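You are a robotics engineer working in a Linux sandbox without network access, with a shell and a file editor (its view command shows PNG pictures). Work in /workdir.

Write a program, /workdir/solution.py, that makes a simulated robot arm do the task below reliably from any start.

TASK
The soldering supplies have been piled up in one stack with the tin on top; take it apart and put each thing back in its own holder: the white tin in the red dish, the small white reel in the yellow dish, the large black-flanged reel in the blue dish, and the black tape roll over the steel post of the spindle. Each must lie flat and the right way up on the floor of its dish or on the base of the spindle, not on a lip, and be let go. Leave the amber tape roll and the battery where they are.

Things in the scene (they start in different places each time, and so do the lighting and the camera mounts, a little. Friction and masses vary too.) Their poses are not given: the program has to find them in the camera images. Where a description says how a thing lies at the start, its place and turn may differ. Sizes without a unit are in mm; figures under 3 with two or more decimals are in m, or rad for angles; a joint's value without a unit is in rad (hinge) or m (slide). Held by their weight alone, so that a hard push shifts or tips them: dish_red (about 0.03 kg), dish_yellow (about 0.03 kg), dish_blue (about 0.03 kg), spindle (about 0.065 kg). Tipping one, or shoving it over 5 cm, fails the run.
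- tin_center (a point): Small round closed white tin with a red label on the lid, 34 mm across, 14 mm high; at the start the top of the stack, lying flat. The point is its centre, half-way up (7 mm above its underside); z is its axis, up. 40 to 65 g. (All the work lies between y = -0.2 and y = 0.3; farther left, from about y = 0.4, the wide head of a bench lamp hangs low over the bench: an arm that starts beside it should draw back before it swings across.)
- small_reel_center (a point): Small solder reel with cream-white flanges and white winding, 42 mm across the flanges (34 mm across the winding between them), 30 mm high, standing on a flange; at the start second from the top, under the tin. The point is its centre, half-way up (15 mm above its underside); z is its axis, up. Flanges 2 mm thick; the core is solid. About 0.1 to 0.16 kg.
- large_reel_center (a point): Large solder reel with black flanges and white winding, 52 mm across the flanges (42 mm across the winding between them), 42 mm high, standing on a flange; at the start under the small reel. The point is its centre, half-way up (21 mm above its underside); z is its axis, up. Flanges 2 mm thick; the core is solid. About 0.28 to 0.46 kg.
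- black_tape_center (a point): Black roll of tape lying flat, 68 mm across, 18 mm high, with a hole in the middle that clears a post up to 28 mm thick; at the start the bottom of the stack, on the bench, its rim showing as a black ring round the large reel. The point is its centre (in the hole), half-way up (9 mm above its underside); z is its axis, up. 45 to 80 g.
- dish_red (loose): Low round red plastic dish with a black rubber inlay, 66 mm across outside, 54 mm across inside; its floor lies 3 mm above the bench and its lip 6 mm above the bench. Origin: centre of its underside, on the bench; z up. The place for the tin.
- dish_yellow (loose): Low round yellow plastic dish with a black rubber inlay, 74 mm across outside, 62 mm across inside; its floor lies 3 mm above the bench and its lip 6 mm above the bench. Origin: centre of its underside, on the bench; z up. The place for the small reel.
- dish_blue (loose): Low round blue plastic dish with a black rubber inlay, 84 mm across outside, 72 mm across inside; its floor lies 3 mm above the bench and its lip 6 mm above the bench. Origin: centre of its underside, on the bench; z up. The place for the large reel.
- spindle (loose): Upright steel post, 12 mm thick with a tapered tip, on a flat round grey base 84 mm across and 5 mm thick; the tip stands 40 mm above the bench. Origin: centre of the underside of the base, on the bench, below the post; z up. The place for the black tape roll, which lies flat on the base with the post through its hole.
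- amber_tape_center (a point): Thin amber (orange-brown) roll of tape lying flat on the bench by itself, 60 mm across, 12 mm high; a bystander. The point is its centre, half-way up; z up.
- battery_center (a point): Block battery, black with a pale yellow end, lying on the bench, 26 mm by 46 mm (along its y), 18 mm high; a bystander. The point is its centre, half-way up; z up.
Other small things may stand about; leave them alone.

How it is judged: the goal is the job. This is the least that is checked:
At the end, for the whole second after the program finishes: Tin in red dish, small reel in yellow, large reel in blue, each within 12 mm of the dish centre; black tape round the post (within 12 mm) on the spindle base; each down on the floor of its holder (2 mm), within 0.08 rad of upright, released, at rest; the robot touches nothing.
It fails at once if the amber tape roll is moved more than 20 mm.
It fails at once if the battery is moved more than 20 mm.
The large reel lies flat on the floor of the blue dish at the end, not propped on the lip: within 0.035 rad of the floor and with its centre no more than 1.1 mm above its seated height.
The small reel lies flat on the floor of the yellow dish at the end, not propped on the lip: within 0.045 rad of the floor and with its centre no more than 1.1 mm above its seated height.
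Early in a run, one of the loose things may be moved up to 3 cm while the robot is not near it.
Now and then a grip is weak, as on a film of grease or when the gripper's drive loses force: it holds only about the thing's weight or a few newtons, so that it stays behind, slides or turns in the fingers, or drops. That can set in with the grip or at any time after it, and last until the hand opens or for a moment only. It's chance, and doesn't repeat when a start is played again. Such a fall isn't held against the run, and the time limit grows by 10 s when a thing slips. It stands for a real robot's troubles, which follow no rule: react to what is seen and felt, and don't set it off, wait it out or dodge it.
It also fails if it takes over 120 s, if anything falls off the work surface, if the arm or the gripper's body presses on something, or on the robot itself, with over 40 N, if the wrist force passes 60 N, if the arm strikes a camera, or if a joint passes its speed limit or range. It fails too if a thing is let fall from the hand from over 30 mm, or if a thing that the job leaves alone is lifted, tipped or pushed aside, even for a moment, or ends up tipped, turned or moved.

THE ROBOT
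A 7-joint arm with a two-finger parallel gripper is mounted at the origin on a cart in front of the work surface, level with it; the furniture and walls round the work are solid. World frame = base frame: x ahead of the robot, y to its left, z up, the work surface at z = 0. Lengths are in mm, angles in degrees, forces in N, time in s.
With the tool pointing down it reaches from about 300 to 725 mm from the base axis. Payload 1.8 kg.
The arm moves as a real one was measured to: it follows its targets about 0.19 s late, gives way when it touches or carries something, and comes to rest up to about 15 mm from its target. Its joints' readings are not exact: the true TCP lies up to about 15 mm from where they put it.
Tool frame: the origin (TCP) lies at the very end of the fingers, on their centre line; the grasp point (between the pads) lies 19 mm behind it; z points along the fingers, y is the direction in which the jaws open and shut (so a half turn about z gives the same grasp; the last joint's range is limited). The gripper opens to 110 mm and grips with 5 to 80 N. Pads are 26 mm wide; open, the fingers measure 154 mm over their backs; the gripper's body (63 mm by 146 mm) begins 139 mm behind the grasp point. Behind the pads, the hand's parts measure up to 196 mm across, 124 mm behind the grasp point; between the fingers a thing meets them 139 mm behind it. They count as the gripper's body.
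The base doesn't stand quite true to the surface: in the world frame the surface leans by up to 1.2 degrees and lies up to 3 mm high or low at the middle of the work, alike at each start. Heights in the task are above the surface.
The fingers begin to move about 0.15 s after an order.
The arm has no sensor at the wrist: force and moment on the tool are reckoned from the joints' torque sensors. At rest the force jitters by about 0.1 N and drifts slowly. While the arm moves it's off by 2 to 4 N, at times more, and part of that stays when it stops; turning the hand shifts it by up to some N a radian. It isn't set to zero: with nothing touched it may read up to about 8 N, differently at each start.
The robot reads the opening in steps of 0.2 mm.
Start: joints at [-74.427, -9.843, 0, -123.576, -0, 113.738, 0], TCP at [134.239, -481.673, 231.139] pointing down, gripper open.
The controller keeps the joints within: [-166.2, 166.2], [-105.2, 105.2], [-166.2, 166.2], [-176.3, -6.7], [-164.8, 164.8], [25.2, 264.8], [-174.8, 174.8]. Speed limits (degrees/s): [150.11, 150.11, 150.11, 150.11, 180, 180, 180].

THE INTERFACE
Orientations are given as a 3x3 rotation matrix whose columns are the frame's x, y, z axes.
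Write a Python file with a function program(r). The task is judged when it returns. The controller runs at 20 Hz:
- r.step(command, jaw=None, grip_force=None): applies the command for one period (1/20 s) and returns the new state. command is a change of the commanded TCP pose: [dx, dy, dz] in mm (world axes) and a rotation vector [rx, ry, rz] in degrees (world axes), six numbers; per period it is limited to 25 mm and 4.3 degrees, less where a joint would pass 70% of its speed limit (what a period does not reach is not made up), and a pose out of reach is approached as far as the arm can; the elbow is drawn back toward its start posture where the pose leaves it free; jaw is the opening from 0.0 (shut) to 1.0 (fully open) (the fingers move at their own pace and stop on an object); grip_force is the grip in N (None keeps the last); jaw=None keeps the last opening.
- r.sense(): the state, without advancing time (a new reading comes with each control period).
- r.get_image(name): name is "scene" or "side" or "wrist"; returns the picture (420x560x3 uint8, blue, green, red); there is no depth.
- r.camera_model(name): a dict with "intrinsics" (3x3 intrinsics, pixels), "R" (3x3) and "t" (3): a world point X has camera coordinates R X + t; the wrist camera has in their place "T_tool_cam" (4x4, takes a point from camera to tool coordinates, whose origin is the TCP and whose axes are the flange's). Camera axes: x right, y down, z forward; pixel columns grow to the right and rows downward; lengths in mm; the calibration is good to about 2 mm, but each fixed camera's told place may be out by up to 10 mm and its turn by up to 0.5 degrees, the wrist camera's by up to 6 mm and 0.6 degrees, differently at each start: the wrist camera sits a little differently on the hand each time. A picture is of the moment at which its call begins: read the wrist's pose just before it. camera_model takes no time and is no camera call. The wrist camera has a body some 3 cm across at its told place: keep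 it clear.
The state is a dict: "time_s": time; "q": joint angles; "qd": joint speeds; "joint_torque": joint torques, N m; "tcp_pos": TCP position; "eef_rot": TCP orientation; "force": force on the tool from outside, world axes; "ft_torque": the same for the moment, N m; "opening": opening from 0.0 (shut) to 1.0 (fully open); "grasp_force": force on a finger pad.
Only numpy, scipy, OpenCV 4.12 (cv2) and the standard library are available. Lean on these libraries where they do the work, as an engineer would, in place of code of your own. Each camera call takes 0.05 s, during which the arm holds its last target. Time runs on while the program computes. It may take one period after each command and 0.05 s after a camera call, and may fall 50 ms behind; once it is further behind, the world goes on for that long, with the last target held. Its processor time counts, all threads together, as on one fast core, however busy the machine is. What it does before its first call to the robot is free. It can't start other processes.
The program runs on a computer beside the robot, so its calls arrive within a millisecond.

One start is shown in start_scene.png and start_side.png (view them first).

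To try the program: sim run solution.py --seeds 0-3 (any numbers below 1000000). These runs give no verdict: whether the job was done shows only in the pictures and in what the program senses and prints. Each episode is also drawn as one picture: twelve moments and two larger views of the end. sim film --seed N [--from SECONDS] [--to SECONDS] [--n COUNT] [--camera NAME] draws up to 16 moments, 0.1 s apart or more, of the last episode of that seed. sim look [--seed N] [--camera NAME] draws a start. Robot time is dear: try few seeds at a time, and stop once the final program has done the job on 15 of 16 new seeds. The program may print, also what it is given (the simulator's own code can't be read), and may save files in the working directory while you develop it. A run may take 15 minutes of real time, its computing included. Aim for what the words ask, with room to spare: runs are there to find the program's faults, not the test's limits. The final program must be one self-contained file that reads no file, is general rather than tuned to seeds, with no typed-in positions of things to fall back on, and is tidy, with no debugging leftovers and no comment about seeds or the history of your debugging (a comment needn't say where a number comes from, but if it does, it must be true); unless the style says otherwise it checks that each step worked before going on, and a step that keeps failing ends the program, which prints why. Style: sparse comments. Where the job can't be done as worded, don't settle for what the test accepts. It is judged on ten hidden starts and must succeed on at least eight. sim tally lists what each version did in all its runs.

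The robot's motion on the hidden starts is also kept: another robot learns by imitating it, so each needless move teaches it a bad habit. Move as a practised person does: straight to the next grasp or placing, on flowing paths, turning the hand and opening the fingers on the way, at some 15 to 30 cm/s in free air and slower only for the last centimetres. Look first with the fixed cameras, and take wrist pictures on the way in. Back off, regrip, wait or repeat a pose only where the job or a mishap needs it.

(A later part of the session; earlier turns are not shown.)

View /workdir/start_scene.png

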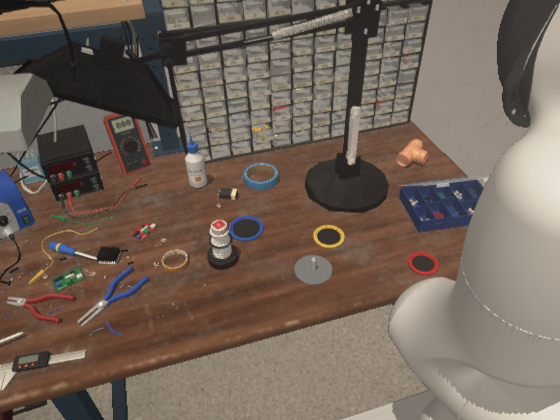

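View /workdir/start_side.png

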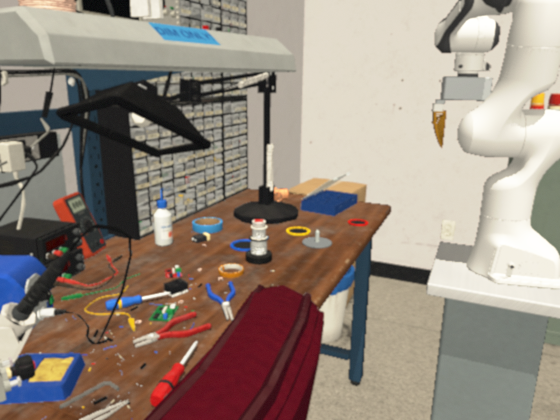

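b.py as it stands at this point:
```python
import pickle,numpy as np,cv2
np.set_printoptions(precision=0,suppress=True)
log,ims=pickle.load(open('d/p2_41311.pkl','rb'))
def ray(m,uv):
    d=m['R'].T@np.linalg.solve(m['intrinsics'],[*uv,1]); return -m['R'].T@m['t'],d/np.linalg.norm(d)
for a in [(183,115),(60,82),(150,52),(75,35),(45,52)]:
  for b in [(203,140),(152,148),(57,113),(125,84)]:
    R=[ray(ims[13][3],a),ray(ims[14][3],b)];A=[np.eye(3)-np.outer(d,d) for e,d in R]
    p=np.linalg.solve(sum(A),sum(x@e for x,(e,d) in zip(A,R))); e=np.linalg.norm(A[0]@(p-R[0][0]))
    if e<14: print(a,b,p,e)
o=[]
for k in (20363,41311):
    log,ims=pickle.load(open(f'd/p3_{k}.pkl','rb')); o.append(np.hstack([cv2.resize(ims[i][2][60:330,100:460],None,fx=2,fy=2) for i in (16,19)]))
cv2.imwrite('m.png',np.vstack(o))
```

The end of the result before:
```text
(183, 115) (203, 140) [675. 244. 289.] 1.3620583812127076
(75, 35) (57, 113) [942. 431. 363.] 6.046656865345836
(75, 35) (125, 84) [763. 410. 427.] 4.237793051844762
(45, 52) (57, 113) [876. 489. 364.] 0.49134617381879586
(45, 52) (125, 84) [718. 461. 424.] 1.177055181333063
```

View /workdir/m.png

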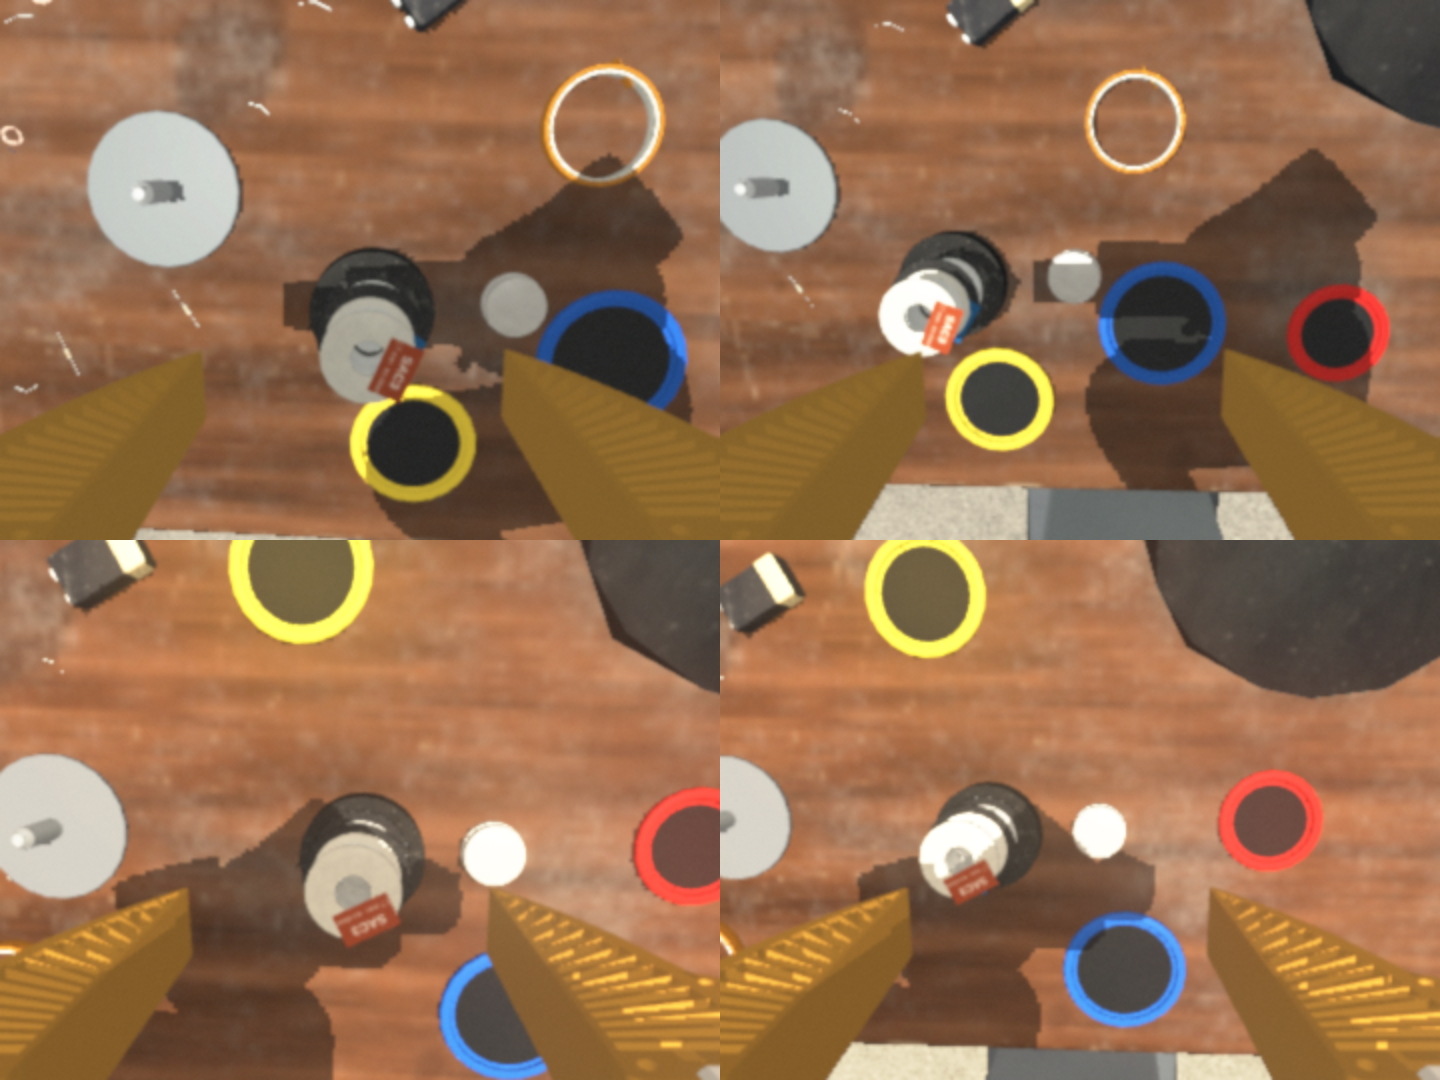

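```bash
cd /workdir; cat > b.py <<'E'
import pickle,numpy as np,cv2
d=pickle.load(open('d/start_41311.pkl','rb'))
g=lambda i:cv2.resize((255*(i/255.)**.55).astype('u1'),None,fx=4,fy=4,interpolation=cv2.INTER_CUBIC)
cv2.imwrite('m.png',np.vstack([g(d['scene'][0][:170,:400]),g(d['side'][0][:200,:400])]))
E
python3 b.py
```

View /workdir/m.png

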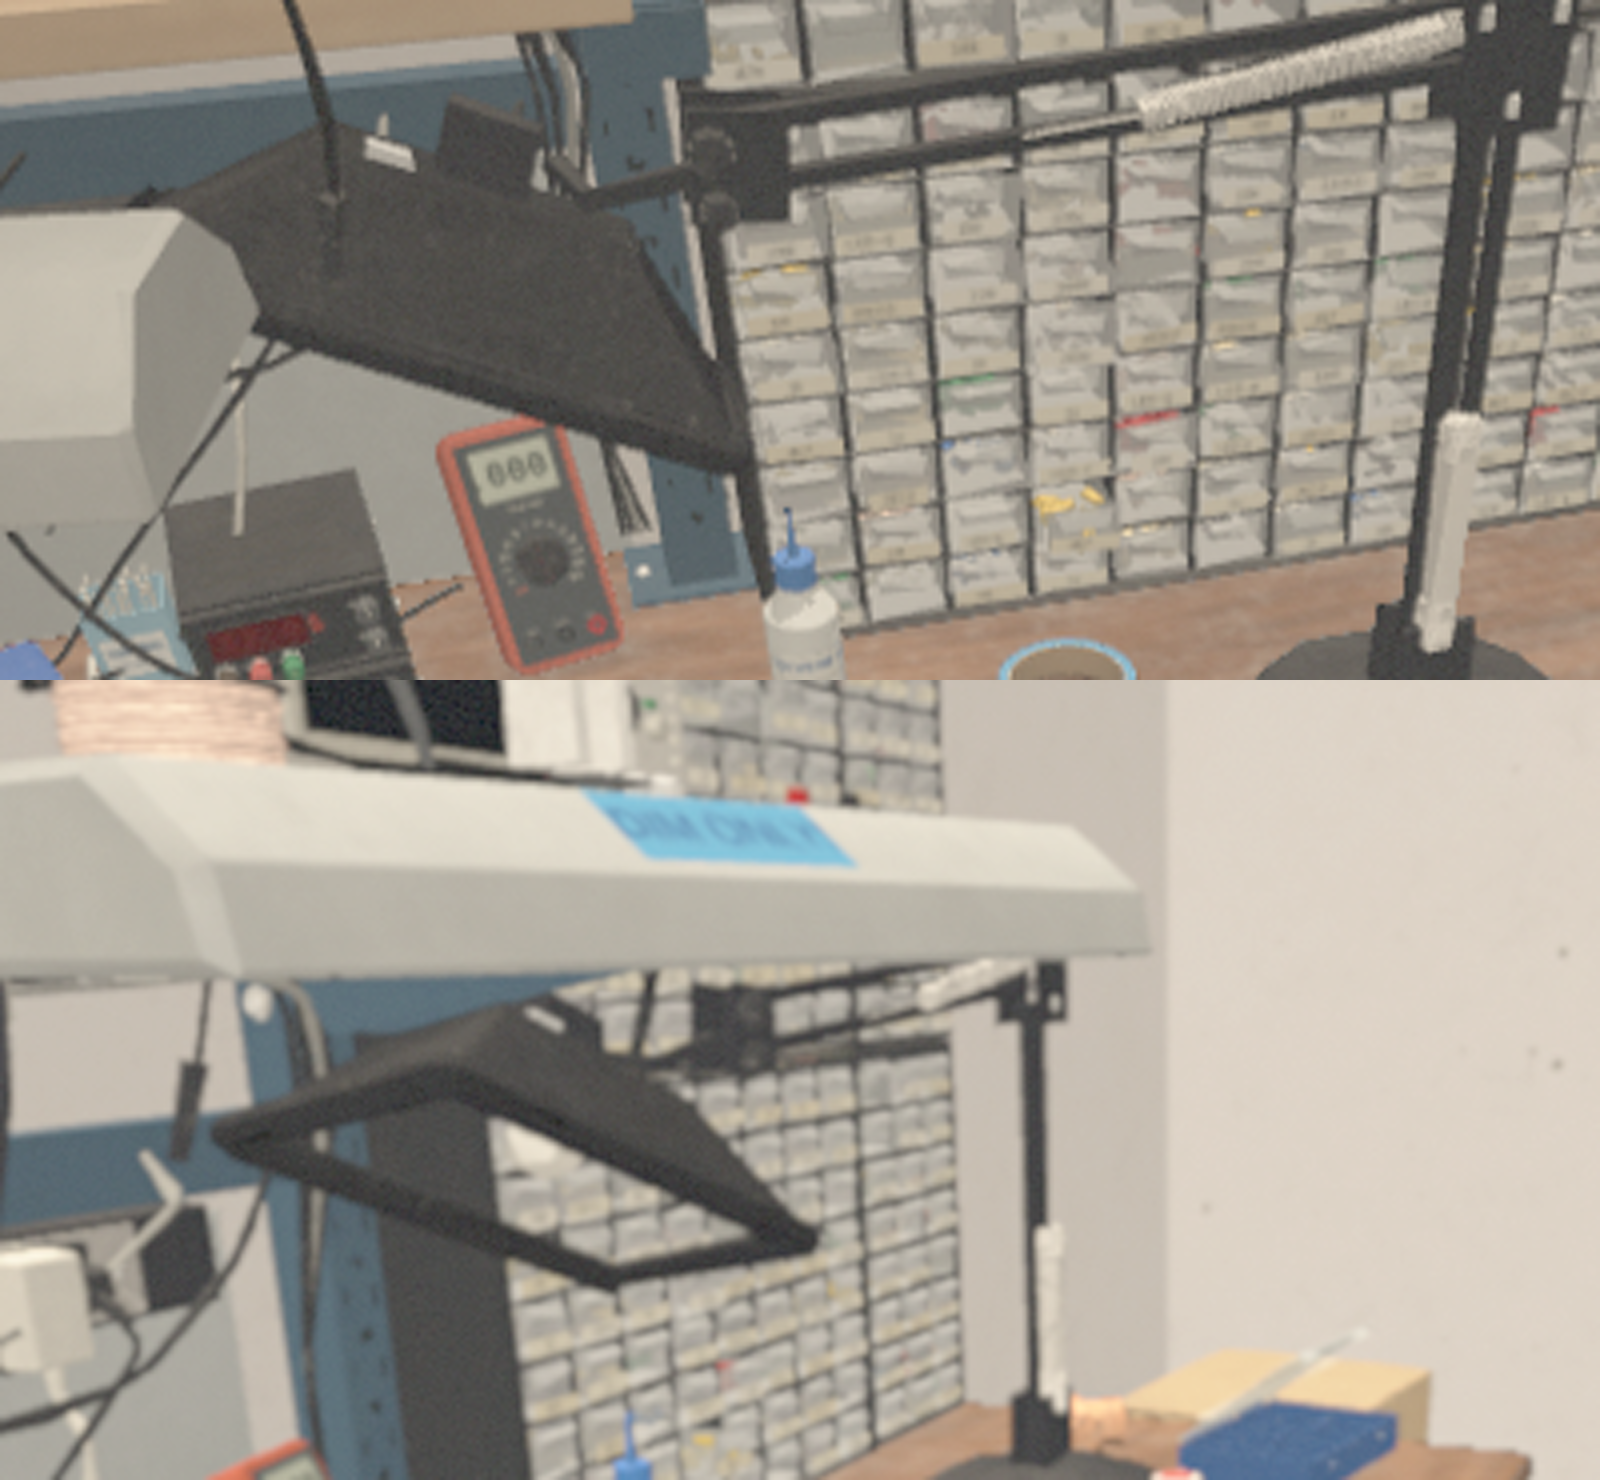

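```bash
cd /workdir; cat > b.py <<'E'
import pickle,numpy as np,cv2
np.set_printoptions(precision=0,suppress=True)
d=pickle.load(open('d/start_41311.pkl','rb'))
def ray(m,uv):
    d=m['R'].T@np.linalg.solve(m['intrinsics'],[*uv,1]); return -m['R'].T@m['t'],d/np.linalg.norm(d)
for n,a,b in [('near right',(745,460),(818,1240)),('near left',(255,325),(450,1075)),('switch',(390,152),(545,1020)),('top right',(628,225),(690,1100)),('knuckle',(712,155),(755,1020)),('elbow',(1500,70),(1035,990)),('grey',(135,432),(1140,890)),('grey top',(135,295),(1075,828))]:
    R=[ray(d['scene'][1],np.array(a)/4),ray(d['side'][1],(np.array(b)-[0,680])/4)];A=[np.eye(3)-np.outer(d,d) for e,d in R]
    p=np.linalg.solve(sum(A),sum(x@e for x,(e,d) in zip(A,R))); e=np.linalg.norm(A[0]@(p-R[0][0]))
    print(n,p,e)
E
python3 b.py
```

```text
near right [675. 238. 289.] 1.4251773588316774
near left [747. 454. 376.] 21.043794452416716
switch [761. 373. 421.] 1.4233369704094003
top right [742. 272. 378.] 6.980637073196707
knuckle [718. 231. 420.] 3.1886673758600055
elbow [ 705. -158.  431.] 1.2683400638340574
grey [391. 431. 484.] 0.23282148716609444
grey top [424. 426. 510.] 0.37508285632982885
```

```bash
cd /workdir; cat > solution.py <<'E'
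"""Take the stack of soldering supplies apart and put each thing in its holder (mm, s, N, degrees)."""
from dataclasses import dataclass
from itertools import product

import cv2
import numpy as np
from scipy.ndimage import gaussian_filter1d
from scipy.optimize import least_squares
from scipy.spatial import KDTree
from scipy.spatial.transform import Rotation

cv2.setNumThreads(1)

PERIOD = 0.05
LAG = 0.19
MAX_GAP = 110.0
PAD_HALF = 13.0
LABEL_HALF = 11.05
WRIST_DISTORTION = -0.015
UP = np.array([0.0, 0.0, 1.0])
WORK_LOW, WORK_HIGH = np.array([350.0, -250.0]), np.array([740.0, 370.0])

# Edges of the bench lamp that overhangs the far side of the work, and spheres (x, y, z, radius) round the hand.
LAMP_EDGES = [((715, -165, 0), (705, -160, 430)), ((705, -160, 410), (718, 230, 405)),
              ((718, 230, 405), (675, 238, 289)), ((675, 238, 289), (740, 450, 376)),
              ((675, 238, 289), (810, 270, 230))]
LAMP = KDTree(np.vstack([np.linspace(a, b, 25) for a, b in LAMP_EDGES]))
HAND = np.array([(74, 4, -221, 22), (0, 50, -195, 48), (0, -50, -195, 48), (0, 75, -145, 30), (0, -75, -145, 30),
                 (0, 0, -260, 55), (0, 0, -305, 55), (0, 0, -350, 55), (0, 0, -400, 55)], float)


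class Failure(Exception):
    """The job cannot go on."""


class Mishap(Exception):
    """A step went wrong and is worth another try."""


@dataclass(eq=False)
class Thing:
    name: str
    radius: float
    height: float
    parts: list  # coaxial cylinders (bottom, top, radius, colour), the later ones covering the earlier
    rim: tuple  # (height, radius) of its sharpest circular edge
    holder: "Thing" = None
    seat: float = 0.0  # a holder's floor above its underside
    grip_height: float = 0.0  # fingertips above its underside
    grip_force: float = 0.0
    pos: np.ndarray = None  # centre of its underside


def make_dish(colour, radius):
    parts = [(0, 6, radius, colour), (3, 3, radius - 9, None)]
    return Thing(f"{colour} dish", radius, 6, parts, (3, radius - 9), seat=3)


def make_items():
    spindle = Thing("spindle", 42, 40, [(0, 5, 42, "pale")], (5, 42), seat=5)
    return [
        Thing("tin", 17, 14, [(0, 14, 17, "pale"), (14, 14, 12, "red")], (14, 17),
              make_dish("red", 33), grip_height=5.5, grip_force=20),
        Thing("small reel", 21, 30, [(0, 2, 21, "pale"), (2, 28, 17, "pale"), (28, 30, 21, "pale")], (30, 21),
              make_dish("yellow", 37), grip_height=9, grip_force=30),
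        Thing("large reel", 26, 42, [(0, 2, 26, "black"), (2, 40, 21, "pale"), (40, 42, 26, "black")], (42, 26),
              make_dish("blue", 42), grip_height=18, grip_force=45),
        Thing("black tape", 34, 18, [(0, 18, 34, "black"), (18, 18, 17, None)], (18, 34),
              spindle, grip_height=6, grip_force=25),
    ]


# ---------------------------------------------------------------- geometry

def ramp(x, low, high):
    return np.clip((x - low) / (high - low), 0, 1)


def ease(t, start, duration):
    return 0.5 - 0.5 * np.cos(np.pi * ramp(t, start, start + duration))


def ring(count):
    angle = np.arange(count) * 2 * np.pi / count
    return np.c_[np.cos(angle), np.sin(angle), np.zeros(count)]


def cylinder(pos, bottom, top, radius):
    return np.vstack([pos + radius * ring(32) + z * UP for z in (bottom, top)])


def apart(a, b):
    return np.linalg.norm((a - b)[..., :2], axis=-1)


def grid(centre, half, step):
    x, y = (np.arange(-n, n + 1) * step for n in np.broadcast_to(half, 2))
    return centre + np.stack(np.broadcast_arrays(x[None], y[:, None], 0), -1)


def hand_turn(yaw, lean=0.0):
    """Fingers down, camera toward yaw; a positive lean takes the wrist away from the camera's side."""
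    return Rotation.from_euler("ZYX", [yaw, -lean, 180], degrees=True)


# ---------------------------------------------------------------- vision

def fill_hull(canvas, points, value):
    cv2.fillConvexPoly(canvas, cv2.convexHull(np.int32(np.round(points * 16))), value, shift=4)


def likeness(bgr, colour):
    b, g, r = np.moveaxis(bgr + 1, -1, 0)
    if colour == "red":
        return ramp(g / r, 0.55, 0.42) * ramp((g - b) / r, 0.2, 0.12)
    if colour == "yellow":
        return ramp(b / g, 0.7, 0.55) * ramp(g / r, 0.76, 0.82) * ramp(g, 85, 115)
    if colour == "blue":
        return ramp(r / b, 0.7, 0.5)
    high = np.maximum(np.maximum(b, g), r)
    grey = np.minimum(np.minimum(b, g), r) / high
    if colour == "black":
        return ramp(high, 105, 80) * ramp(grey, 0.6, 0.72)
    return ramp(high, 65, 90) * ramp(grey, 0.64, 0.74)


class View:
    """A picture, the pose of its camera, and a mask of what hides the bench in it."""

    def __init__(self, image, intrinsics, rot, eye, distortion=0.0):
        self.image = image.astype(np.float32)
        self.intrinsics, self.rot, self.eye, self.distortion = intrinsics, rot, eye, distortion
        self.clear = np.ones(image.shape[:2], np.float32)

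    def project(self, points):
        p = (points - self.eye) @ self.rot
        p = p[..., :2] / np.maximum(p[..., 2:], 1)
        p = p * (1 + self.distortion * np.minimum(p[..., :1] ** 2 + p[..., 1:] ** 2, 2))
        return p * np.diag(self.intrinsics)[:2] + self.intrinsics[:2, 2]

    def at_height(self, points, z):
        rays = points - self.eye
        return self.eye + rays * (z - self.eye[2]) / rays[..., 2:]

    def read(self, pixels):
        pixels = pixels.astype(np.float32)
        return [cv2.remap(layer, pixels, None, cv2.INTER_LINEAR) for layer in (self.image, self.clear)]

    def hide(self, points):
        fill_hull(self.clear, self.project(points), 0)

    def even_exposure(self):
        bgr, clear = self.read(self.project(grid(np.append((WORK_LOW + WORK_HIGH) / 2, 0), (18, 30), 10)))
        if (clear > 0.9).sum() > 100:
            self.image *= 135 / np.percentile(bgr[clear > 0.9, 2], 65)


def match(view, thing, guess, span, step=1.25):
    """Slide the thing's painted outline over a level plane; return the best place and its score (at most 1)."""
    plane = guess + thing.rim[0] * UP
    outlines = [(view.at_height(cylinder(guess, *part[:3]), plane[2]) - plane)[:, :2] / step for part in thing.parts]
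    band = round(4 / step)
    half = int(np.abs(np.vstack(outlines)).max()) + band + 1
    names = list(dict.fromkeys(part[3] for part in thing.parts if part[3]))
    paint = np.zeros((2 * half + 1,) * 2, np.uint8)
    for outline, part in zip(outlines, thing.parts):
        fill_hull(paint, outline + half, names.index(part[3]) + 1 if part[3] else 0)
    reach = np.int32(np.asarray(span) / step)
    bgr, clear = view.read(view.project(grid(plane, reach + half, step)))
    score = 0
    for index, name in enumerate(names):
        inside = np.float32(paint == index + 1)
        outside = cv2.dilate(inside, cv2.getStructuringElement(cv2.MORPH_ELLIPSE, (2 * band + 1,) * 2)) - inside
        template = inside / (inside.sum() + 10) - outside / (outside.sum() + 10)
        score = score + cv2.matchTemplate((likeness(bgr, name) - 0.5) * clear, template, cv2.TM_CCORR)
    _, best, _, where = cv2.minMaxLoc(score / len(names))
    return guess + np.append((where - reach) * step, 0), best


def fit_edges(view, points, tangents, reach, free_height=True, feature=None):
    """Shift an outline onto the nearest edges; return the shift and the share of the outline that fits."""
    pixels = view.project(points)
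    normals = (view.project(points + tangents) - pixels) @ [[0, 1], [-1, 0]]
    normals /= np.linalg.norm(normals, axis=1, keepdims=True)
    steps = np.arange(-reach - 2, reach + 2.01, 0.25)
    strips, clear = view.read(pixels[:, None] + steps[:, None] * normals[:, None])
    # A blurred edge keeps its place only in linear light.
    strips = feature(strips)[..., None] if feature else (strips / 255) ** 2.2
    slope = np.linalg.norm(gaussian_filter1d(strips, 3, axis=1, order=1), axis=2)
    peak = slope[:, 8:-8].argmax(1) + 8
    before, top, after = (slope[np.arange(len(peak)), peak + i] for i in (-1, 0, 1))
    use = (clear.min(1) > 0.9) & (top >= np.maximum(before, after)) & (top > 0.0012)
    if use.sum() < 10:
        return np.zeros(3), 0.0
    offsets = steps[peak] + 0.125 * (after - before) / np.maximum(2 * top - before - after, 1e-9)
    axes = np.eye(3)[:3 if free_height else 2]

    def misfit(shift):
        return (((view.project(points + shift @ axes) - pixels) * normals).sum(1) - offsets)[use]

    fit = least_squares(misfit, np.zeros(len(axes)), loss="cauchy", f_scale=0.5, max_nfev=12, ftol=1e-3)
    return fit.x @ axes, (np.abs(fit.fun) < 0.7).sum() / len(points)


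def label_outline(view, centre):
    """Points and tangents along the square label on the tin's lid."""
    patch = grid(centre, 34, 0.5)
    red = (likeness(view.read(view.project(patch))[0], "red") > 0.5) & (apart(patch, centre) < 16)
    if red.sum() < 800:
        return None
    middle, _, angle = cv2.minAreaRect(np.float32(patch[red][:, :2]))
    normals = np.repeat(Rotation.from_euler("z", angle, degrees=True).apply(ring(4)), 12, axis=0)
    tangents = np.cross(UP, normals)
    along = np.tile(np.linspace(-8, 8, 12), 4)[:, None]
    return np.append(middle, centre[2]) + LABEL_HALF * normals + along * tangents, tangents


def refine(view, thing, pos):
    """Place a thing by its edges. Its size gives its height too, when the whole outline is sharp."""
    level, radius = thing.rim
    outline = label_outline(view, pos + level * UP) if thing.name == "tin" else None
    gives_height = outline is not None or thing.holder is None
    points, tangents = outline or (pos + level * UP + radius * ring(72), np.cross(UP, ring(72)))
    shift, share = fit_edges(view, points, tangents, 3, gives_height)
    if gives_height and share < 0.85:
        gives_height = False
        shift, share = fit_edges(view, points, tangents, 3, False)
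    more, share = fit_edges(view, points + shift, tangents, 1.5, gives_height)
    return points.mean(0) + shift + more - level * UP, share


def calibrate_wrist(image, model):
    """Correct the camera's told place on the hand from the edges of the open fingers."""
    mount = model["T_tool_cam"].copy()
    points, tangents = [], []
    for y, k in product((-MAX_GAP / 2, MAX_GAP / 2), np.linspace(-1, 1, 15)):
        points += [(8 * k, y, 0), (-PAD_HALF, y, 15 * k - 25)]
        tangents += [(1, 0, 0), (0, 0, 1)]

    def amber(bgr):
        return ramp(bgr[..., 0] / (bgr[..., 2] + 1), 0.65, 0.4)

    for reach, feature in ((14, amber), (5, amber), (2, None)):
        view = View(image, model["intrinsics"], mount[:3, :3], mount[:3, 3], WRIST_DISTORTION)
        shift, share = fit_edges(view, np.array(points), np.array(tangents), reach, feature=feature)
        mount[:3, 3] -= shift
    if share < 0.5:
        raise Failure("the wrist camera does not show the fingertips clearly")
    return mount


def find_clutter(view):
    """Points of the bench that do not look like bare wood."""
    points = grid(np.append((WORK_LOW + WORK_HIGH) / 2, 6), (90, 130), 3)
    bgr = np.log(view.read(view.project(points))[0] + 10)
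    odd = np.linalg.norm(bgr - np.median(bgr, axis=(0, 1)), axis=2) > 0.6
    _, labels, stats, _ = cv2.connectedComponentsWithStats(np.uint8(odd & (points[..., 0] > WORK_LOW[0])))
    return points[(labels > 0) & (stats[labels, cv2.CC_STAT_AREA] > 25)]


# ---------------------------------------------------------------- motion

class Arm:
    """Follows a reference pose, with feedback against the arm's friction and sag."""

    def __init__(self, robot):
        self.robot = robot
        self.state = robot.sense()
        self.ref = self.sent = self.pos
        self.ref_turn = self.sent_turn = self.turn
        self.trail = [(self.time, self.ref, self.ref_turn)]
        self.bias = np.zeros(6)
        self.jaw, self.grip_force = MAX_GAP, 20.0

    time = property(lambda self: self.state["time_s"])
    pos = property(lambda self: np.array(self.state["tcp_pos"]))
    turn = property(lambda self: Rotation.from_matrix(self.state["eef_rot"]))
    gap = property(lambda self: self.state["opening"] * MAX_GAP)
    lift = property(lambda self: self.state["force"][2])

    def sense(self):
        self.state = self.robot.sense()

    def lagging_error(self):
        due = self.time - LAG - PERIOD / 2
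        while len(self.trail) > 1 and self.trail[1][0] <= due:
            self.trail.pop(0)
        errors = [np.r_[pos - self.pos, (turn * self.turn.inv()).as_rotvec(degrees=True)]
                  for _, pos, turn in self.trail[:2]]
        share = np.interp(due, [entry[0] for entry in self.trail[:2]], range(len(errors)))
        return errors[0] + share * (errors[-1] - errors[0])

    def step(self, pos=None, turn=None, feedback=True):
        self.sense()
        pos = self.ref if pos is None else pos
        turn = self.ref_turn if turn is None else turn
        if feedback:
            limit = np.array([6, 6, 6, 1, 1, 1])
            self.bias += np.array([0.2, 0.2, 0.2, 0.12, 0.12, 0.06]) * np.clip(self.lagging_error(), -limit, limit)
            self.bias = np.clip(self.bias, -3.5 * limit, 3.5 * limit)
        self.ref, self.ref_turn = pos, turn
        self.trail.append((self.time, pos, turn))
        move = pos + self.bias[:3] - self.sent
        spin = (Rotation.from_rotvec(self.bias[3:], degrees=True) * turn * self.sent_turn.inv()).as_rotvec(degrees=True)
        move /= max(1, np.linalg.norm(move) / 24.9)
        spin /= max(1, np.linalg.norm(spin) / 4.2)
        self.sent = self.sent + move
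        self.sent_turn = Rotation.from_rotvec(spin, degrees=True) * self.sent_turn
        self.state = self.robot.step(np.r_[move, spin], jaw=self.jaw / MAX_GAP, grip_force=self.grip_force)


def move_time(distance):
    return max(0.25 + distance / 260, distance / 190, np.sqrt(distance / 170))


class Arc:
    """Rise, cross and sink, overlapping as far as the obstacles (centre, reach, height to keep) allow."""

    def __init__(self, start, goal, angle, obstacles):
        self.start = start
        self.cross_time = max(move_time(apart(start, goal)), angle / 45)
        t = np.linspace(0, self.cross_time, 60)
        line = start + ease(t, 0, self.cross_time)[:, None] * (goal - start)
        floor = np.full(len(t), min(start[2], goal[2]))
        under_way = (apart(line, start) > 2) & (apart(line, goal) > 1)
        for centre, reach, height in obstacles:
            near = under_way & (apart(line, centre) < reach)
            floor[near] = np.maximum(floor[near], height)
        self.top = max(start[2], goal[2], floor.max() + 8)
        self.rise_time, self.sink_time = move_time(self.top - start[2]), move_time(self.top - goal[2]) + 0.1

        def when(share, duration):
            return np.arccos(1 - 2 * np.clip(share, 0, 1)) / np.pi * duration

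        risen = when((floor - start[2]) / max(self.top - start[2], 1e-6), self.rise_time)
        self.cross_at = max(0.0, (risen - t).max())
        sunk = when((self.top - floor) / max(self.top - goal[2], 1e-6), self.sink_time)
        self.sink_at = max(self.rise_time * (self.top > start[2]), (self.cross_at + t - sunk).max())
        self.duration = max(self.cross_at + self.cross_time, self.sink_at + self.sink_time * (self.top > goal[2]))

    def crossed(self, t):
        return ease(t, self.cross_at, self.cross_time)

    def at(self, t, goal):
        pos = self.start + self.crossed(t) * (goal - self.start)
        pos[2] = (self.start[2] + ease(t, 0, self.rise_time) * (self.top - self.start[2])
                  + ease(t, self.sink_at, self.sink_time) * (goal[2] - self.top))
        return pos


# ---------------------------------------------------------------- the job

class Job:
    def __init__(self, robot):
        self.robot = robot
        self.items = make_items()
        self.things = self.items + [item.holder for item in self.items]
        self.arm = Arm(robot)
        self.mount = calibrate_wrist(robot.get_image("wrist"), robot.camera_model("wrist"))
        self.held = None
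        self.hold = None  # the held thing's underside in the tool frame
        self.clutter = None

    def fixed_view(self, name):
        model = self.robot.camera_model(name)
        view = View(self.robot.get_image(name), model["intrinsics"], model["R"].T, -model["R"].T @ model["t"])
        view.even_exposure()
        return view

    def wrist_view(self):
        arm = self.arm
        arm.sense()
        pos, turn = arm.pos, arm.turn
        view = View(self.robot.get_image("wrist"), self.robot.camera_model("wrist")["intrinsics"],
                    turn.as_matrix() @ self.mount[:3, :3], pos + turn.apply(self.mount[:3, 3]), WRIST_DISTORTION)
        for side in (-1, 1):
            finger = [(x, side * (arm.gap / 2 + y), z) for x in (-PAD_HALF - 1, PAD_HALF + 1)
                      for y, z in ((-1, 1), (3, 1), (-1, -150), (45, -150))]
            view.hide(pos + turn.apply(finger))
        view.hide(pos + turn.apply(list(product((-33, 35), (-100, 100), (-158,)))))
        if self.held:
            view.hide(cylinder(pos + turn.apply(self.hold), 0, self.held.height, self.held.radius + 2))
        view.even_exposure()
        return view

    def survey(self):
        view = self.fixed_view("scene")
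        centre = np.append((WORK_LOW + WORK_HIGH) / 2, 0)
        levels = np.cumsum([0] + [item.height for item in self.items[:0:-1]])[::-1]
        for thing, level in [(self.items[0], levels[0])] + [(item.holder, 0) for item in self.items]:
            pos, _ = match(view, thing, centre + level * UP, (WORK_HIGH - WORK_LOW) / 2, step=2.5)
            thing.pos, score = match(view, thing, pos, 12)
            print("survey", thing.name, thing.pos, round(score, 2))  # DEV
            if score < 0.25:
                raise Failure(f"cannot find the {thing.name}")
        for item, level in zip(self.items, levels):
            item.pos = np.append(self.items[0].pos[:2], level)
        clutter = find_clutter(view)
        for thing in self.things:
            clutter = clutter[apart(clutter, thing.pos) > thing.radius + 8]
        self.clutter = clutter

    def track(self, view, thing, span):
        pos, score = match(view, thing, thing.pos, span)
        fine, share = refine(view, thing, pos) if score > 0.15 else (pos, 0)
        print(f"  {self.arm.time:.2f} tcp", self.arm.pos, thing.name, pos, round(score, 2), fine, round(share, 2))  # DEV
        if share < 0.3:
            return False
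        if thing.name == "tin":
            for other in self.items[1:]:
                other.pos = other.pos + fine - thing.pos
        if thing.name == "tin" or not thing.holder:
            thing.pos = fine
        return True

    def pose_cost(self, tcp, turn, gap):
        room = (LAMP.query(tcp + turn.apply(HAND[:, :3]))[0] - HAND[:, 3]).min()
        return 12 * max(0, 30 - room)

    def plan_turns(self, item):
        yaw_now = self.arm.ref_turn.as_euler("ZYX", degrees=True)[0]
        stops = [item.pos + item.grip_height * UP, item.holder.pos + item.grip_height * UP]
        yaws = np.arange(-90, 91, 15)
        best = None
        for lean in (0, 4, 8):
            pick, place = (np.array([
                max(self.pose_cost(stop + rise * UP, hand_turn(yaw, lean), 0) for rise in (0, 50))
                + (yaw - np.degrees(np.arctan2(stop[1], stop[0]))) ** 2 / 100 for yaw in yaws]) for stop in stops)
            cost = (pick + 0.3 * abs(yaws - yaw_now))[:, None] + place + 0.6 * abs(yaws[:, None] - yaws) + 8 * lean
            i, j = np.unravel_index(cost.argmin(), cost.shape)
            if best is None or cost[i, j] < best[0]:
                best = cost[i, j], yaws[i], yaws[j], lean
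        print("plan", item.name, np.array(best))  # DEV
        return hand_turn(best[1], best[3]), hand_turn(best[2], best[3])

    def obstacles(self):
        hang = self.held.grip_height if self.held else 0
        reach = max(self.arm.jaw, self.arm.gap) / 2 + 20
        return [(thing.pos, thing.radius + reach, thing.pos[2] + thing.height + hang + 14)
                for thing in self.things if thing is not self.held] + [(self.arm.pos, np.inf, 42 + hang)]

    def travel(self, target, turn, watch=None, jaw=None):
        arm = self.arm
        goal, first_turn = target(), arm.ref_turn
        spin = (turn * first_turn.inv()).as_rotvec()
        arc = Arc(arm.ref, goal, np.degrees(np.linalg.norm(spin)), self.obstacles())
        t, looked, seen = 0.0, arm.time, False
        while t < arc.duration:
            if watch and arm.time - looked > 0.24 and apart(arm.pos, goal) < 220:
                looked = arm.time
                seen |= self.track(self.wrist_view(), watch, 15 if seen else 55)
                t += PERIOD / 2
            t += PERIOD
            goal = goal + 0.3 * (target() - goal)
            if jaw and arc.crossed(t) > 0.2:
                arm.jaw = jaw
            arm.step(arc.at(t, goal), Rotation.from_rotvec(spin * arc.crossed(t)) * first_turn)

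    def transfer(self, item):
        arm = self.arm
        pick_turn, place_turn = self.plan_turns(item)
        self.travel(lambda: item.pos + item.grip_height * UP, pick_turn, item, 2 * item.radius + 22)
        for _ in range(20):
            goal = item.pos + item.grip_height * UP
            if np.abs(goal - arm.pos).max() < 1.5:
                break
            arm.step(goal)
        print("settled", _, goal - arm.pos)  # DEV
        arm.jaw, arm.grip_force = 0, item.grip_force
        for _ in range(20):
            arm.step(feedback=False)
            if arm.state["grasp_force"] > 0.7 * item.grip_force:
                break
        print("gripped", _, goal - arm.pos, arm.gap)  # DEV
        self.held, self.hold = item, arm.turn.inv().apply(item.pos - arm.pos) * [1, 0, 1]
        holder = item.holder
        def seat():
            return holder.pos + holder.seat * UP - place_turn.apply(self.hold)
        self.travel(lambda: seat() + 3 * UP, place_turn, holder)
        free = arm.lift
        for _ in range(14):
            z = arm.pos[2]
            arm.step(arm.ref - 1.2 * UP, feedback=False)
            print("   down", arm.pos - seat(), round(arm.lift - free, 1))  # DEV
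            if arm.lift - free > 2 and z - arm.pos[2] < 0.3:
                break
        arm.jaw = 2 * item.radius + 12
        item.pos = arm.pos + arm.turn.apply(self.hold)
        self.held = None
        for _ in range(6):
            arm.step(feedback=False)

    def run(self):
        self.survey()
        for item in self.items:
            self.transfer(item)
        end = self.arm.ref + 90 * UP
        self.travel(lambda: end, self.arm.ref_turn)
        self.wrist_view()


def program(r):
    try:
        Job(r).run()
    except Failure as failure:
        print(f"Stopped: {failure}")
E
cat > wrap.txt <<'E'

import pickle
np.set_printoptions(precision=1, suppress=True, linewidth=200)
class Rec:
    def __init__(s, r): s.r=r; s.log=[]; s.ims=[]
    def sense(s): return s.r.sense()
    def camera_model(s,n): return s.r.camera_model(n)
    def get_image(s,n):
        st=s.r.sense(); im=s.r.get_image(n); s.ims.append((n,st,im,s.r.camera_model(n))); return im
    def step(s,c,jaw=None,grip_force=None):
        st=s.r.step(c,jaw=jaw,grip_force=grip_force); s.log.append((c,jaw,st)); return st
_program=program
def program(r):
    rec=Rec(r); k=int(abs(r.camera_model('scene')['t'][0])*1000)%100000; print('key',k)
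    try: _program(rec)
    finally: pickle.dump((rec.log,rec.ims),open(f'd/run_{k}.pkl','wb'))
E
cat > go.sh <<'E'
cat solution.py wrap.txt $2 > dev.py; sim run dev.py --seeds $1
E
sh go.sh 0-1
```

```text
seed 0: ran (26.15 s, 0.05 s of it while the program computed)
  peaks (forces smoothed over 0.04 s; joint_speed as a share of its limit): {'wrist_N': 15.73, 'joint_speed': 0.28}
  printed:
    key 20363
    survey tin [500. 140.  90.] 0.57
    survey red dish [ 470. -115.    0.] 0.67
    survey yellow dish [410.   97.5   0. ] 0.68
    survey blue dish [473.8   1.2   0. ] 0.61
    survey spindle [560.  253.8   0. ] 0.89
    plan tin [26.7  0.   0.   0. ]
      2.75 tcp [384.2 -37.6 235.4] tin [517.5 137.5  90. ] 0.6 [517.3 135.5  93.7] 1.0
      3.00 tcp [421.3  13.2 235.6] tin [516.  136.7  93.7] 0.58 [516.8 137.8  89.7] 1.0
      3.25 tcp [460.   58.9 232. ] tin [515.5 137.8  89.7] 0.58 [515.4 138.8  86.7] 1.0
      3.50 tcp [490.   92.6 222.4] tin [514.1 138.8  86.7] 0.56 [514.  139.   85.4] 1.0
      3.75 tcp [508.3 117.5 188.2] tin [512.8 140.3  85.4] 0.57 [512.9 139.2  85.4] 0.79
      4.00 tcp [518.2 137.6 137.7] tin [511.6 140.4  85.4] 0.59 [515.1 139.7  96.8] 0.98
    settled 19 [-1.   2.5 -2. ]
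    gripped 4 [ 0.4  3.2 -1.7] 30.612850678733032
      6.20 tcp [511.3  92.4 127.6] red dish [ 478.8 -121.2    0. ] 0.86 [ 481.9 -115.1   10.1] 1.0
      6.45 tcp [501.4  23.6 129.5] red dish [ 481.9 -116.3   10.1] 0.76 [ 483.1 -115.    12.7] 1.0
      6.70 tcp [483.1 -47.4 122.3] red dish [ 483.1 -117.5   12.7] 0.71 [ 482.9 -117.3   11.7] 1.0
      6.95 tcp [472.7 -95.6 100. ] red dish [ 481.7 -117.3   11.7] 0.56 [ 482.6 -117.9   11.7] 0.74
      7.20 tcp [ 471.6 -115.7   59.1] red dish [ 481.4 -117.9   11.7] 0.5 [ 482.5 -117.5   11.7] 0.58
       down [-8.3 -0.1  1.9] -0.9
       down [-8.1 -0.1 -2.2] 15.3
       down [-7.3 -0.  -2.4] 2.4
    plan small reel [4.1 0.  0.  0. ]
      8.55 tcp [499.4 -76.3  85.5] small reel [523.9 111.   66.8] 0.51 [526.  110.8  66.8] 0.28
      8.80 tcp [502.2  -4.8 123.9] small reel [516.4 137.2  66.8] 0.7 [516.3 136.4  66.8] 0.86
      9.05 tcp [498.7  64.9 127. ] small reel [516.4 138.5  66.8] 0.66 [515.8 137.7  66.8] 0.83
      9.30 tcp [501.9 116.4 124.1] small reel [516.4 139.7  66.8] 0.58 [515.4 138.8  66.8] 0.51
      9.55 tcp [508.6 143.  113.6] small reel [515.1 139.7  66.8] 0.71 [515.4 139.1  66.8] 0.72
      9.80 tcp [511.  141.9  88.6] small reel [515.1 139.7  66.8] 0.72 [515.3 139.4  66.8] 0.75
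    settled 19 [-5.2 -0.4 -3.9]
    gripped 5 [ 1.2  2.6 -2.8] 34.31601809954751
      11.45 tcp [513.9 137.2  78.9] yellow dish [433.8 112.5   0. ] 0.3 [432.3 113.2   0. ] 0.35
      11.70 tcp [514.  136.9  88.1] yellow dish [433.5 113.2   0. ] 0.3 [432.3 113.1   0. ] 0.32
      11.95 tcp [487.7 126.3  95.7] yellow dish [433.6 113.1   0. ] 0.22 [432.8 112.4   0. ] 0.14
      12.20 tcp [444.4 110.8  82.9] yellow dish [433.6 113.1   0. ] 0.44 [434.5 112.5   0. ] 0.39
      12.45 tcp [418.6 106.4  48.2] yellow dish [434.5 113.7   0. ] 0.53 [433.9 113.3   0. ] 0.5
       down [-16.1  -4.2  12.4] 0.2
       down [-15.   -3.3   9. ] 11.0
       down [-12.   -2.6   8.4] 10.0
       down [-10.7  -2.3   8.6] 4.3
    plan large reel [2.3 0.  0.  0. ]
      13.35 tcp [420.9 112.1  15.7] large reel [517.6 146.   24.8] 0.16 [517.3 146.9  24.8] 0.22
      13.60 tcp [431.8 113.4  29.3] large reel [517.6 144.7  24.8] 0.17 [517.1 144.   24.8] 0.24
      13.85 tcp [450.7 116.9  71.2] large reel [527.6 137.2  24.8] 0.17 [526.8 136.7  24.8] 0.25
      14.10 tcp [480.4 128.  100.4] large reel [527.6 139.7  24.8] 0.2 [525.5 138.3  24.8] 0.43
      14.35 tcp [509.4 139.4  94.6] large reel [530.1 139.7  24.8] 0.32 [531.6 138.8  24.8] 0.32
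      14.60 tcp [514.5 141.7  61.5] large reel [513.9 138.5  24.8] 0.48 [515.8 138.9  24.8] 0.67
    settled 19 [-2.7 -1.3 -3.5]
    gripped 5 [ 3.6  0.5 -2.1] 42.95674208144796
      16.25 tcp [511.7 139.1  45.1] blue dish [485.   -1.2   0. ] 0.77 [488.6   4.5  10.2] 0.9
      16.50 tcp [515.2 134.6  53.3] blue dish [487.4   4.5  10.2] 0.55 [488.8   4.3  10.2] 0.85
      16.75 tcp [512.5  99.7  65.5] blue dish [487.5   4.3  10.2] 0.48 [489.1   3.3  10.2] 0.61
      17.00 tcp [497.7  38.3  69.1] blue dish [487.8   2.   10.2] 0.35 [489.4   1.7  10.2] 0.42
      17.25 tcp [480.2  -3.   68. ] blue dish [488.2   0.4  10.2] 0.48 [489.1  -0.   10.2] 0.5
      17.50 tcp [471.6  -5.   57. ] blue dish [487.9  -0.   10.2] 0.49 [489.   -0.   10.2] 0.54
       down [-13.2  -2.5  13.9] -0.4
       down [-12.9  -1.8  10.9] 0.1
       down [-12.5  -1.3   8.2] 0.5
       down [-12.2  -0.9   5.9] 0.9
       down [-11.9  -0.7   4. ] 0.6
       down [-11.8  -0.5   2.4] 0.5
       down [-11.5  -0.4   1.1] 3.0
       down [-10.7  -0.2   0.6] 4.0
       down [-10.4  -0.2   0.4] 4.4
    plan black tape [ 5.4 15.  15.   0. ]
      18.60 tcp [477.6   0.3  33.8] black tape [518.9 136.    6.8] 0.8 [518.3 136.7   6.8] 0.74
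      18.85 tcp [486.7  -0.3  43.7] black tape [518.9 136.    6.8] 0.79 [518.4 136.6   6.8] 0.71
      19.10 tcp [495.5  11.4  71.8] black tape [518.9 136.    6.8] 0.78 [518.6 136.1   6.8] 0.68
      19.35 tcp [498.8  55.9  83.4] black tape [518.9 136.    6.8] 0.75 [518.4 136.8   6.8] 0.53
      19.60 tcp [501.1 114.   80.5] black tape [517.6 137.2   6.8] 0.78 [518.  138.1   6.8] 0.68
      19.85 tcp [505.  146.1  50.6] black tape [516.4 138.5   6.8] 0.74 [517.4 139.2   6.8] 0.64
    settled 19 [-4.9 -1.9  1.7]
    gripped 5 [-0.  -1.6 -1.1] 63.69447963800905
      21.60 tcp [515.4 140.4  15.5] spindle [578.8 256.2   0. ] 0.84 [579.5 256.4   0.7] 1.0
      21.85 tcp [519.5 141.2  34.4] spindle [579.5 256.4   0.7] 0.88 [579.7 256.4   0.3] 1.0
      22.10 tcp [523.8 158.8  69. ] spindle [579.7 255.2   0.3] 0.86 [579.8 256.   -1.2] 1.0
      22.35 tcp [541.2 207.4  87.8] spindle [579.8 254.8  -1.2] 0.74 [579.2 255.2  -1.2] 0.82
      22.60 tcp [565.6 251.7  79.5] spindle [579.2 255.2  -1.2] 0.48 [577.9 254.7  -1.2] 0.56
      22.85 tcp [575.8 262.1  48.7] spindle [579.1 254.7  -1.2] 0.32 [577.2 254.7  -1.2] 0.42
       down [ 0.7  1.7 10. ] -5.2
       down [ 2.4  2.3 10.6] -10.3
       down [ 3.3  2.2 10.4] -6.9
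       down [ 3.8  2.1 10.4] -7.4
       down [ 4.1  2.1 10.4] -6.5
       down [ 4.2  2.1 10.3] -6.0
       down [ 4.3  2.1 10.3] -5.4
       down [ 4.3  2.1 10.2] -4.7
       down [ 4.3  2.1 10.2] -4.0
       down [ 4.4  2.1 10.2] -3.3
       down [ 4.5  2.1 10.1] -2.8
       down [ 4.6  2.1 10.1] -2.0
       down [ 4.7  2.1 10. ] -1.2
       down [ 4.8  2.1 10. ] -0.8
seed 1: ran (25.92 s, 0.12 s of it while the program computed)
  peaks (forces smoothed over 0.04 s; joint_speed as a share of its limit): {'wrist_N': 19.83, 'joint_speed': 0.33}
  printed:
    key 41311
    survey tin [516.2  38.8  90. ] 0.55
    survey red dish [ 537.5 -127.5    0. ] 0.65
    survey yellow dish [665.   72.5   0. ] 0.56
    survey blue dish [423.8 -55.    0. ] 0.59
    survey spindle [521.2 212.5   0. ] 0.92
    plan tin [ 21.6 -15.  -15.    0. ]
      2.41 tcp [ 381.6 -129.5  232.5] tin [526.2  26.2  90. ] 0.6 [525.1  23.5  95. ] 1.0
      2.66 tcp [420.1 -82.5 236.7] tin [525.1  24.8  95. ] 0.56 [525.1  25.4  92.7] 1.0
      2.91 tcp [460.4 -43.6 234.1] tin [525.1  26.6  92.7] 0.55 [524.2  26.6  90.8] 1.0
      3.16 tcp [494.  -13.2 219.8] tin [524.2  27.8  90.8] 0.55 [523.3  27.7  89.5] 1.0
      3.41 tcp [515.8   9.3 181.4] tin [522.1  28.9  89.5] 0.55 [523.6  27.9  94.9] 1.0
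      3.66 tcp [528.9  26.6 132.4] tin [523.6  29.2  94.9] 0.57 [524.2  29.   98. ] 1.0
    settled 19 [ 1.1  1.1 -3.1]
    gripped 4 [ 1.9  1.3 -2.5] 30.612850678733032
      5.36 tcp [522.4  27.4 106.3] red dish [ 530.  -162.5    0. ] 0.79 [ 531.8 -156.6   11. ] 1.0
      5.61 tcp [524.4  16.5 115. ] red dish [ 531.8 -156.6   11. ] 0.78 [ 531.6 -157.3    9.7] 1.0
      5.86 tcp [527.  -34.  125.4] red dish [ 531.6 -157.3    9.7] 0.78 [ 531.4 -158.5    6.8] 1.0
      6.11 tcp [ 518.7 -110.7  114.9] red dish [ 532.6 -158.5    6.8] 0.79 [ 531.1 -158.7    3.8] 1.0
      6.36 tcp [ 518.2 -161.2   72.7] red dish [ 531.1 -157.4    3.8] 0.57 [ 531.1 -157.3    3.8] 0.65
       down [-4.3 -7.   6.7] 4.3
       down [-2.4 -6.6  5.4] 11.4
       down [-0.4 -6.5  5.9] 1.9
       down [ 0.6 -6.   5.5] 9.9
       down [ 1.2 -5.8  5.6] 6.2
    plan small reel [69.  0.  0.  8.]
      7.41 tcp [ 533.1 -161.2   16.7] small reel [538.  -6.  68.] 0.16 [538.  -6.  68.] 0.0
      7.66 tcp [ 537.6 -156.9   25.4] small reel [540.5 -11.   68. ] 0.21 [540.5 -11.   68. ] 0.0
      7.91 tcp [ 547.3 -123.3   73.9] small reel [528.   26.5  68. ] 0.39 [527.5  26.2  68. ] 0.43
      8.16 tcp [544.  -53.4 116.9] small reel [536.7  22.7  68. ] 0.19 [534.6  22.   68. ] 0.11
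      8.41 tcp [526.6  11.4 123.6] small reel [535.5  26.5  68. ] 0.49 [535.2  28.   68. ] 0.26
      8.66 tcp [518.1  36.7 113.4] small reel [536.7  26.5  68. ] 0.48 [537.4  24.2  68. ] 0.42
      8.91 tcp [514.6  33.9  94.1] small reel [535.5  26.5  68. ] 0.47 [536.9  25.4  68. ] 0.35
    settled 19 [-4.7 -0.8 -1.7]
    gripped 5 [-2.3  0.4 -0.5] 34.31601809954751
      10.56 tcp [526.1  28.6  77.7] yellow dish [677.5  65.    0. ] 0.8 [674.9  64.    5.9] 1.0
      10.81 tcp [530.8  31.7  87.3] yellow dish [674.9  64.    5.9] 0.79 [675.   63.6   5.6] 1.0
      11.06 tcp [567.9  42.5 108.9] yellow dish [675.   63.6   5.6] 0.76 [674.8  63.5   3.2] 1.0
      11.31 tcp [625.2  56.3 104.8] yellow dish [673.6  63.5   3.2] 0.76 [673.5  63.9   0.9] 1.0
      11.56 tcp [667.3  64.2  63.4] yellow dish [672.3  63.9   0.9] 0.42 [671.9  64.6   0.9] 0.49
       down [ 5.  -0.   4.7] -25.0
       down [6.8 0.1 5.1] -26.1
       down [7.6 0.2 4.4] -14.0
       down [8.  0.3 4.6] -21.0
       down [8.  0.3 4.5] -19.3
       down [8.  0.3 4.5] -18.8
       down [8.  0.2 4.5] -18.3
       down [8.1 0.2 4.5] -18.5
       down [8.4 0.2 4.4] -17.1
       down [8.8 0.2 4.4] -16.5
       down [9.  0.2 4.4] -15.8
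       down [9.3 0.2 4.4] -15.2
       down [9.6 0.2 4.3] -14.3
       down [9.9 0.2 4.3] -13.5
    plan large reel [0.6 0.  0.  0. ]
      13.06 tcp [686.5  65.8  11.8] large reel [469.2 -26.   26. ] 0.0 [469.2 -26.   26. ] 0
      13.31 tcp [688.5  64.5  16. ] large reel [469.2 -26.   26. ] 0.0 [469.2 -26.   26. ] 0
      13.56 tcp [682.1  57.5  49.7] large reel [579.2  42.7  26. ] 0.06 [579.2  42.7  26. ] 0
      13.81 tcp [636.8  47.4  81.3] large reel [558.   32.7  26. ] 0.19 [559.4  32.2  26. ] 0.32
      14.06 tcp [575.4  34.2  84.3] large reel [524.2  30.2  26. ] 0.56 [526.   30.2  26. ] 0.68
      14.31 tcp [532.1  26.4  82.9] large reel [524.2  29.   26. ] 0.54 [525.5  29.3  26. ] 0.58
      14.56 tcp [513.5  27.   66.9] large reel [524.2  29.   26. ] 0.47 [525.2  29.4  26. ] 0.5
    settled 16 [1.5 0.4 0.5]
    gripped 5 [-4.6 -0.7 -1.3] 42.70986425339367
      16.01 tcp [528.8  29.7  45.4] blue dish [445.  -41.2   0. ] 0.05 [445.  -41.2   0. ] 0
      16.26 tcp [523.4  27.4  47.6] blue dish [437.5 -43.8   0. ] 0.05 [437.5 -43.8   0. ] 0
      16.51 tcp [502.6   0.9  56.8] blue dish [422.5 -62.5   0. ] 0.11 [422.5 -62.5   0. ] 0
      16.76 tcp [457.9 -41.1  62.5] blue dish [425.  -63.8   0. ] 0.21 [425.  -63.8   0. ] 0.0
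      17.01 tcp [422.7 -58.5  63.2] blue dish [426.2 -63.8   0. ] 0.51 [427.4 -62.9   0. ] 0.43
      17.26 tcp [414.3 -55.6  46.3] blue dish [427.4 -62.9   0. ] 0.53 [427.7 -62.9   0. ] 0.38
       down [-16.4   6.5  13.2] 0.4
       down [-14.4   6.   11.1] 8.3
       down [-12.8   5.7  11.1] 7.0
    plan black tape [5. 0. 0. 0.]
      18.06 tcp [423.1 -57.6  31.7] black tape [524.2  27.7   8. ] 0.73 [524.8  26.7   8. ] 0.76
      18.31 tcp [433.3 -61.1  43.5] black tape [524.2  26.5   8. ] 0.73 [524.8  26.3   8. ] 0.78
      18.56 tcp [446.  -57.1  71.5] black tape [524.2  26.5   8. ] 0.72 [524.8  25.4   8. ] 0.58
      18.81 tcp [466.5 -31.   88.3] black tape [524.2  26.5   8. ] 0.73 [524.9  25.7   8. ] 0.72
      19.06 tcp [497.8  11.2  83. ] black tape [524.2  26.5   8. ] 0.74 [525.  27.   8.] 0.93
      19.31 tcp [518.1  35.6  48.7] black tape [524.2  29.    8. ] 0.74 [524.7  28.1   8. ] 0.72
    settled 19 [-1.8  0.3  0.6]
    gripped 5 [ 3.1 -2.  -2.8] 63.941357466063344
      21.06 tcp [521.1  30.2  17.5] spindle [533.8 208.8   0. ] 0.8 [533.8 209.    0. ] 0.74
      21.31 tcp [525.6  29.4  34.3] spindle [533.8 209.    0. ] 0.94 [534.1 208.7   0.2] 0.99
      21.56 tcp [526.7  50.7  67.5] spindle [534.1 207.4   0.2] 0.95 [534.  208.3  -1.3] 0.96
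      21.81 tcp [522.7 111.8  79.3] spindle [534.  208.3  -1.3] 0.85 [533.7 207.9  -1.3] 0.69
      22.06 tcp [519.2 175.9  78.5] spindle [533.7 207.9  -1.3] 0.5 [532.9 207.6  -1.3] 0.53
      22.31 tcp [524.6 210.4  68.9] spindle [532.9 207.6  -1.3] 0.4 [532.1 207.6  -1.3] 0.5
      22.56 tcp [526.  208.8  41.9] spindle [533.3 207.6  -1.3] 0.36 [531.7 208.   -1.3] 0.47
       down [ 2.8 -3.4  5.6] -25.5
       down [ 3.8 -2.8  5.3] -15.6
       down [ 4.1 -2.6  5.3] -19.3
       down [ 4.3 -2.5  5.4] -19.7
       down [ 4.5 -2.3  5.3] -19.1
       down [ 4.8 -2.2  5.3] -18.5
       down [ 5.1 -2.   5.3] -17.5
       down [ 5.3 -1.9  5.3] -17.0
       down [ 5.6 -1.8  5.2] -16.4
       down [ 5.8 -1.7  5.2] -15.8
       down [ 6.1 -1.6  5.2] -15.0
       down [ 6.4 -1.6  5.2] -14.3
       down [ 6.6 -1.5  5.2] -13.6
       down [ 6.9 -1.4  5.2] -13.0
seed 0 drawn, picture: /workdir/pics/film_14_0.png
seed 1 drawn, picture: /workdir/pics/film_14_1.png
2 run
```

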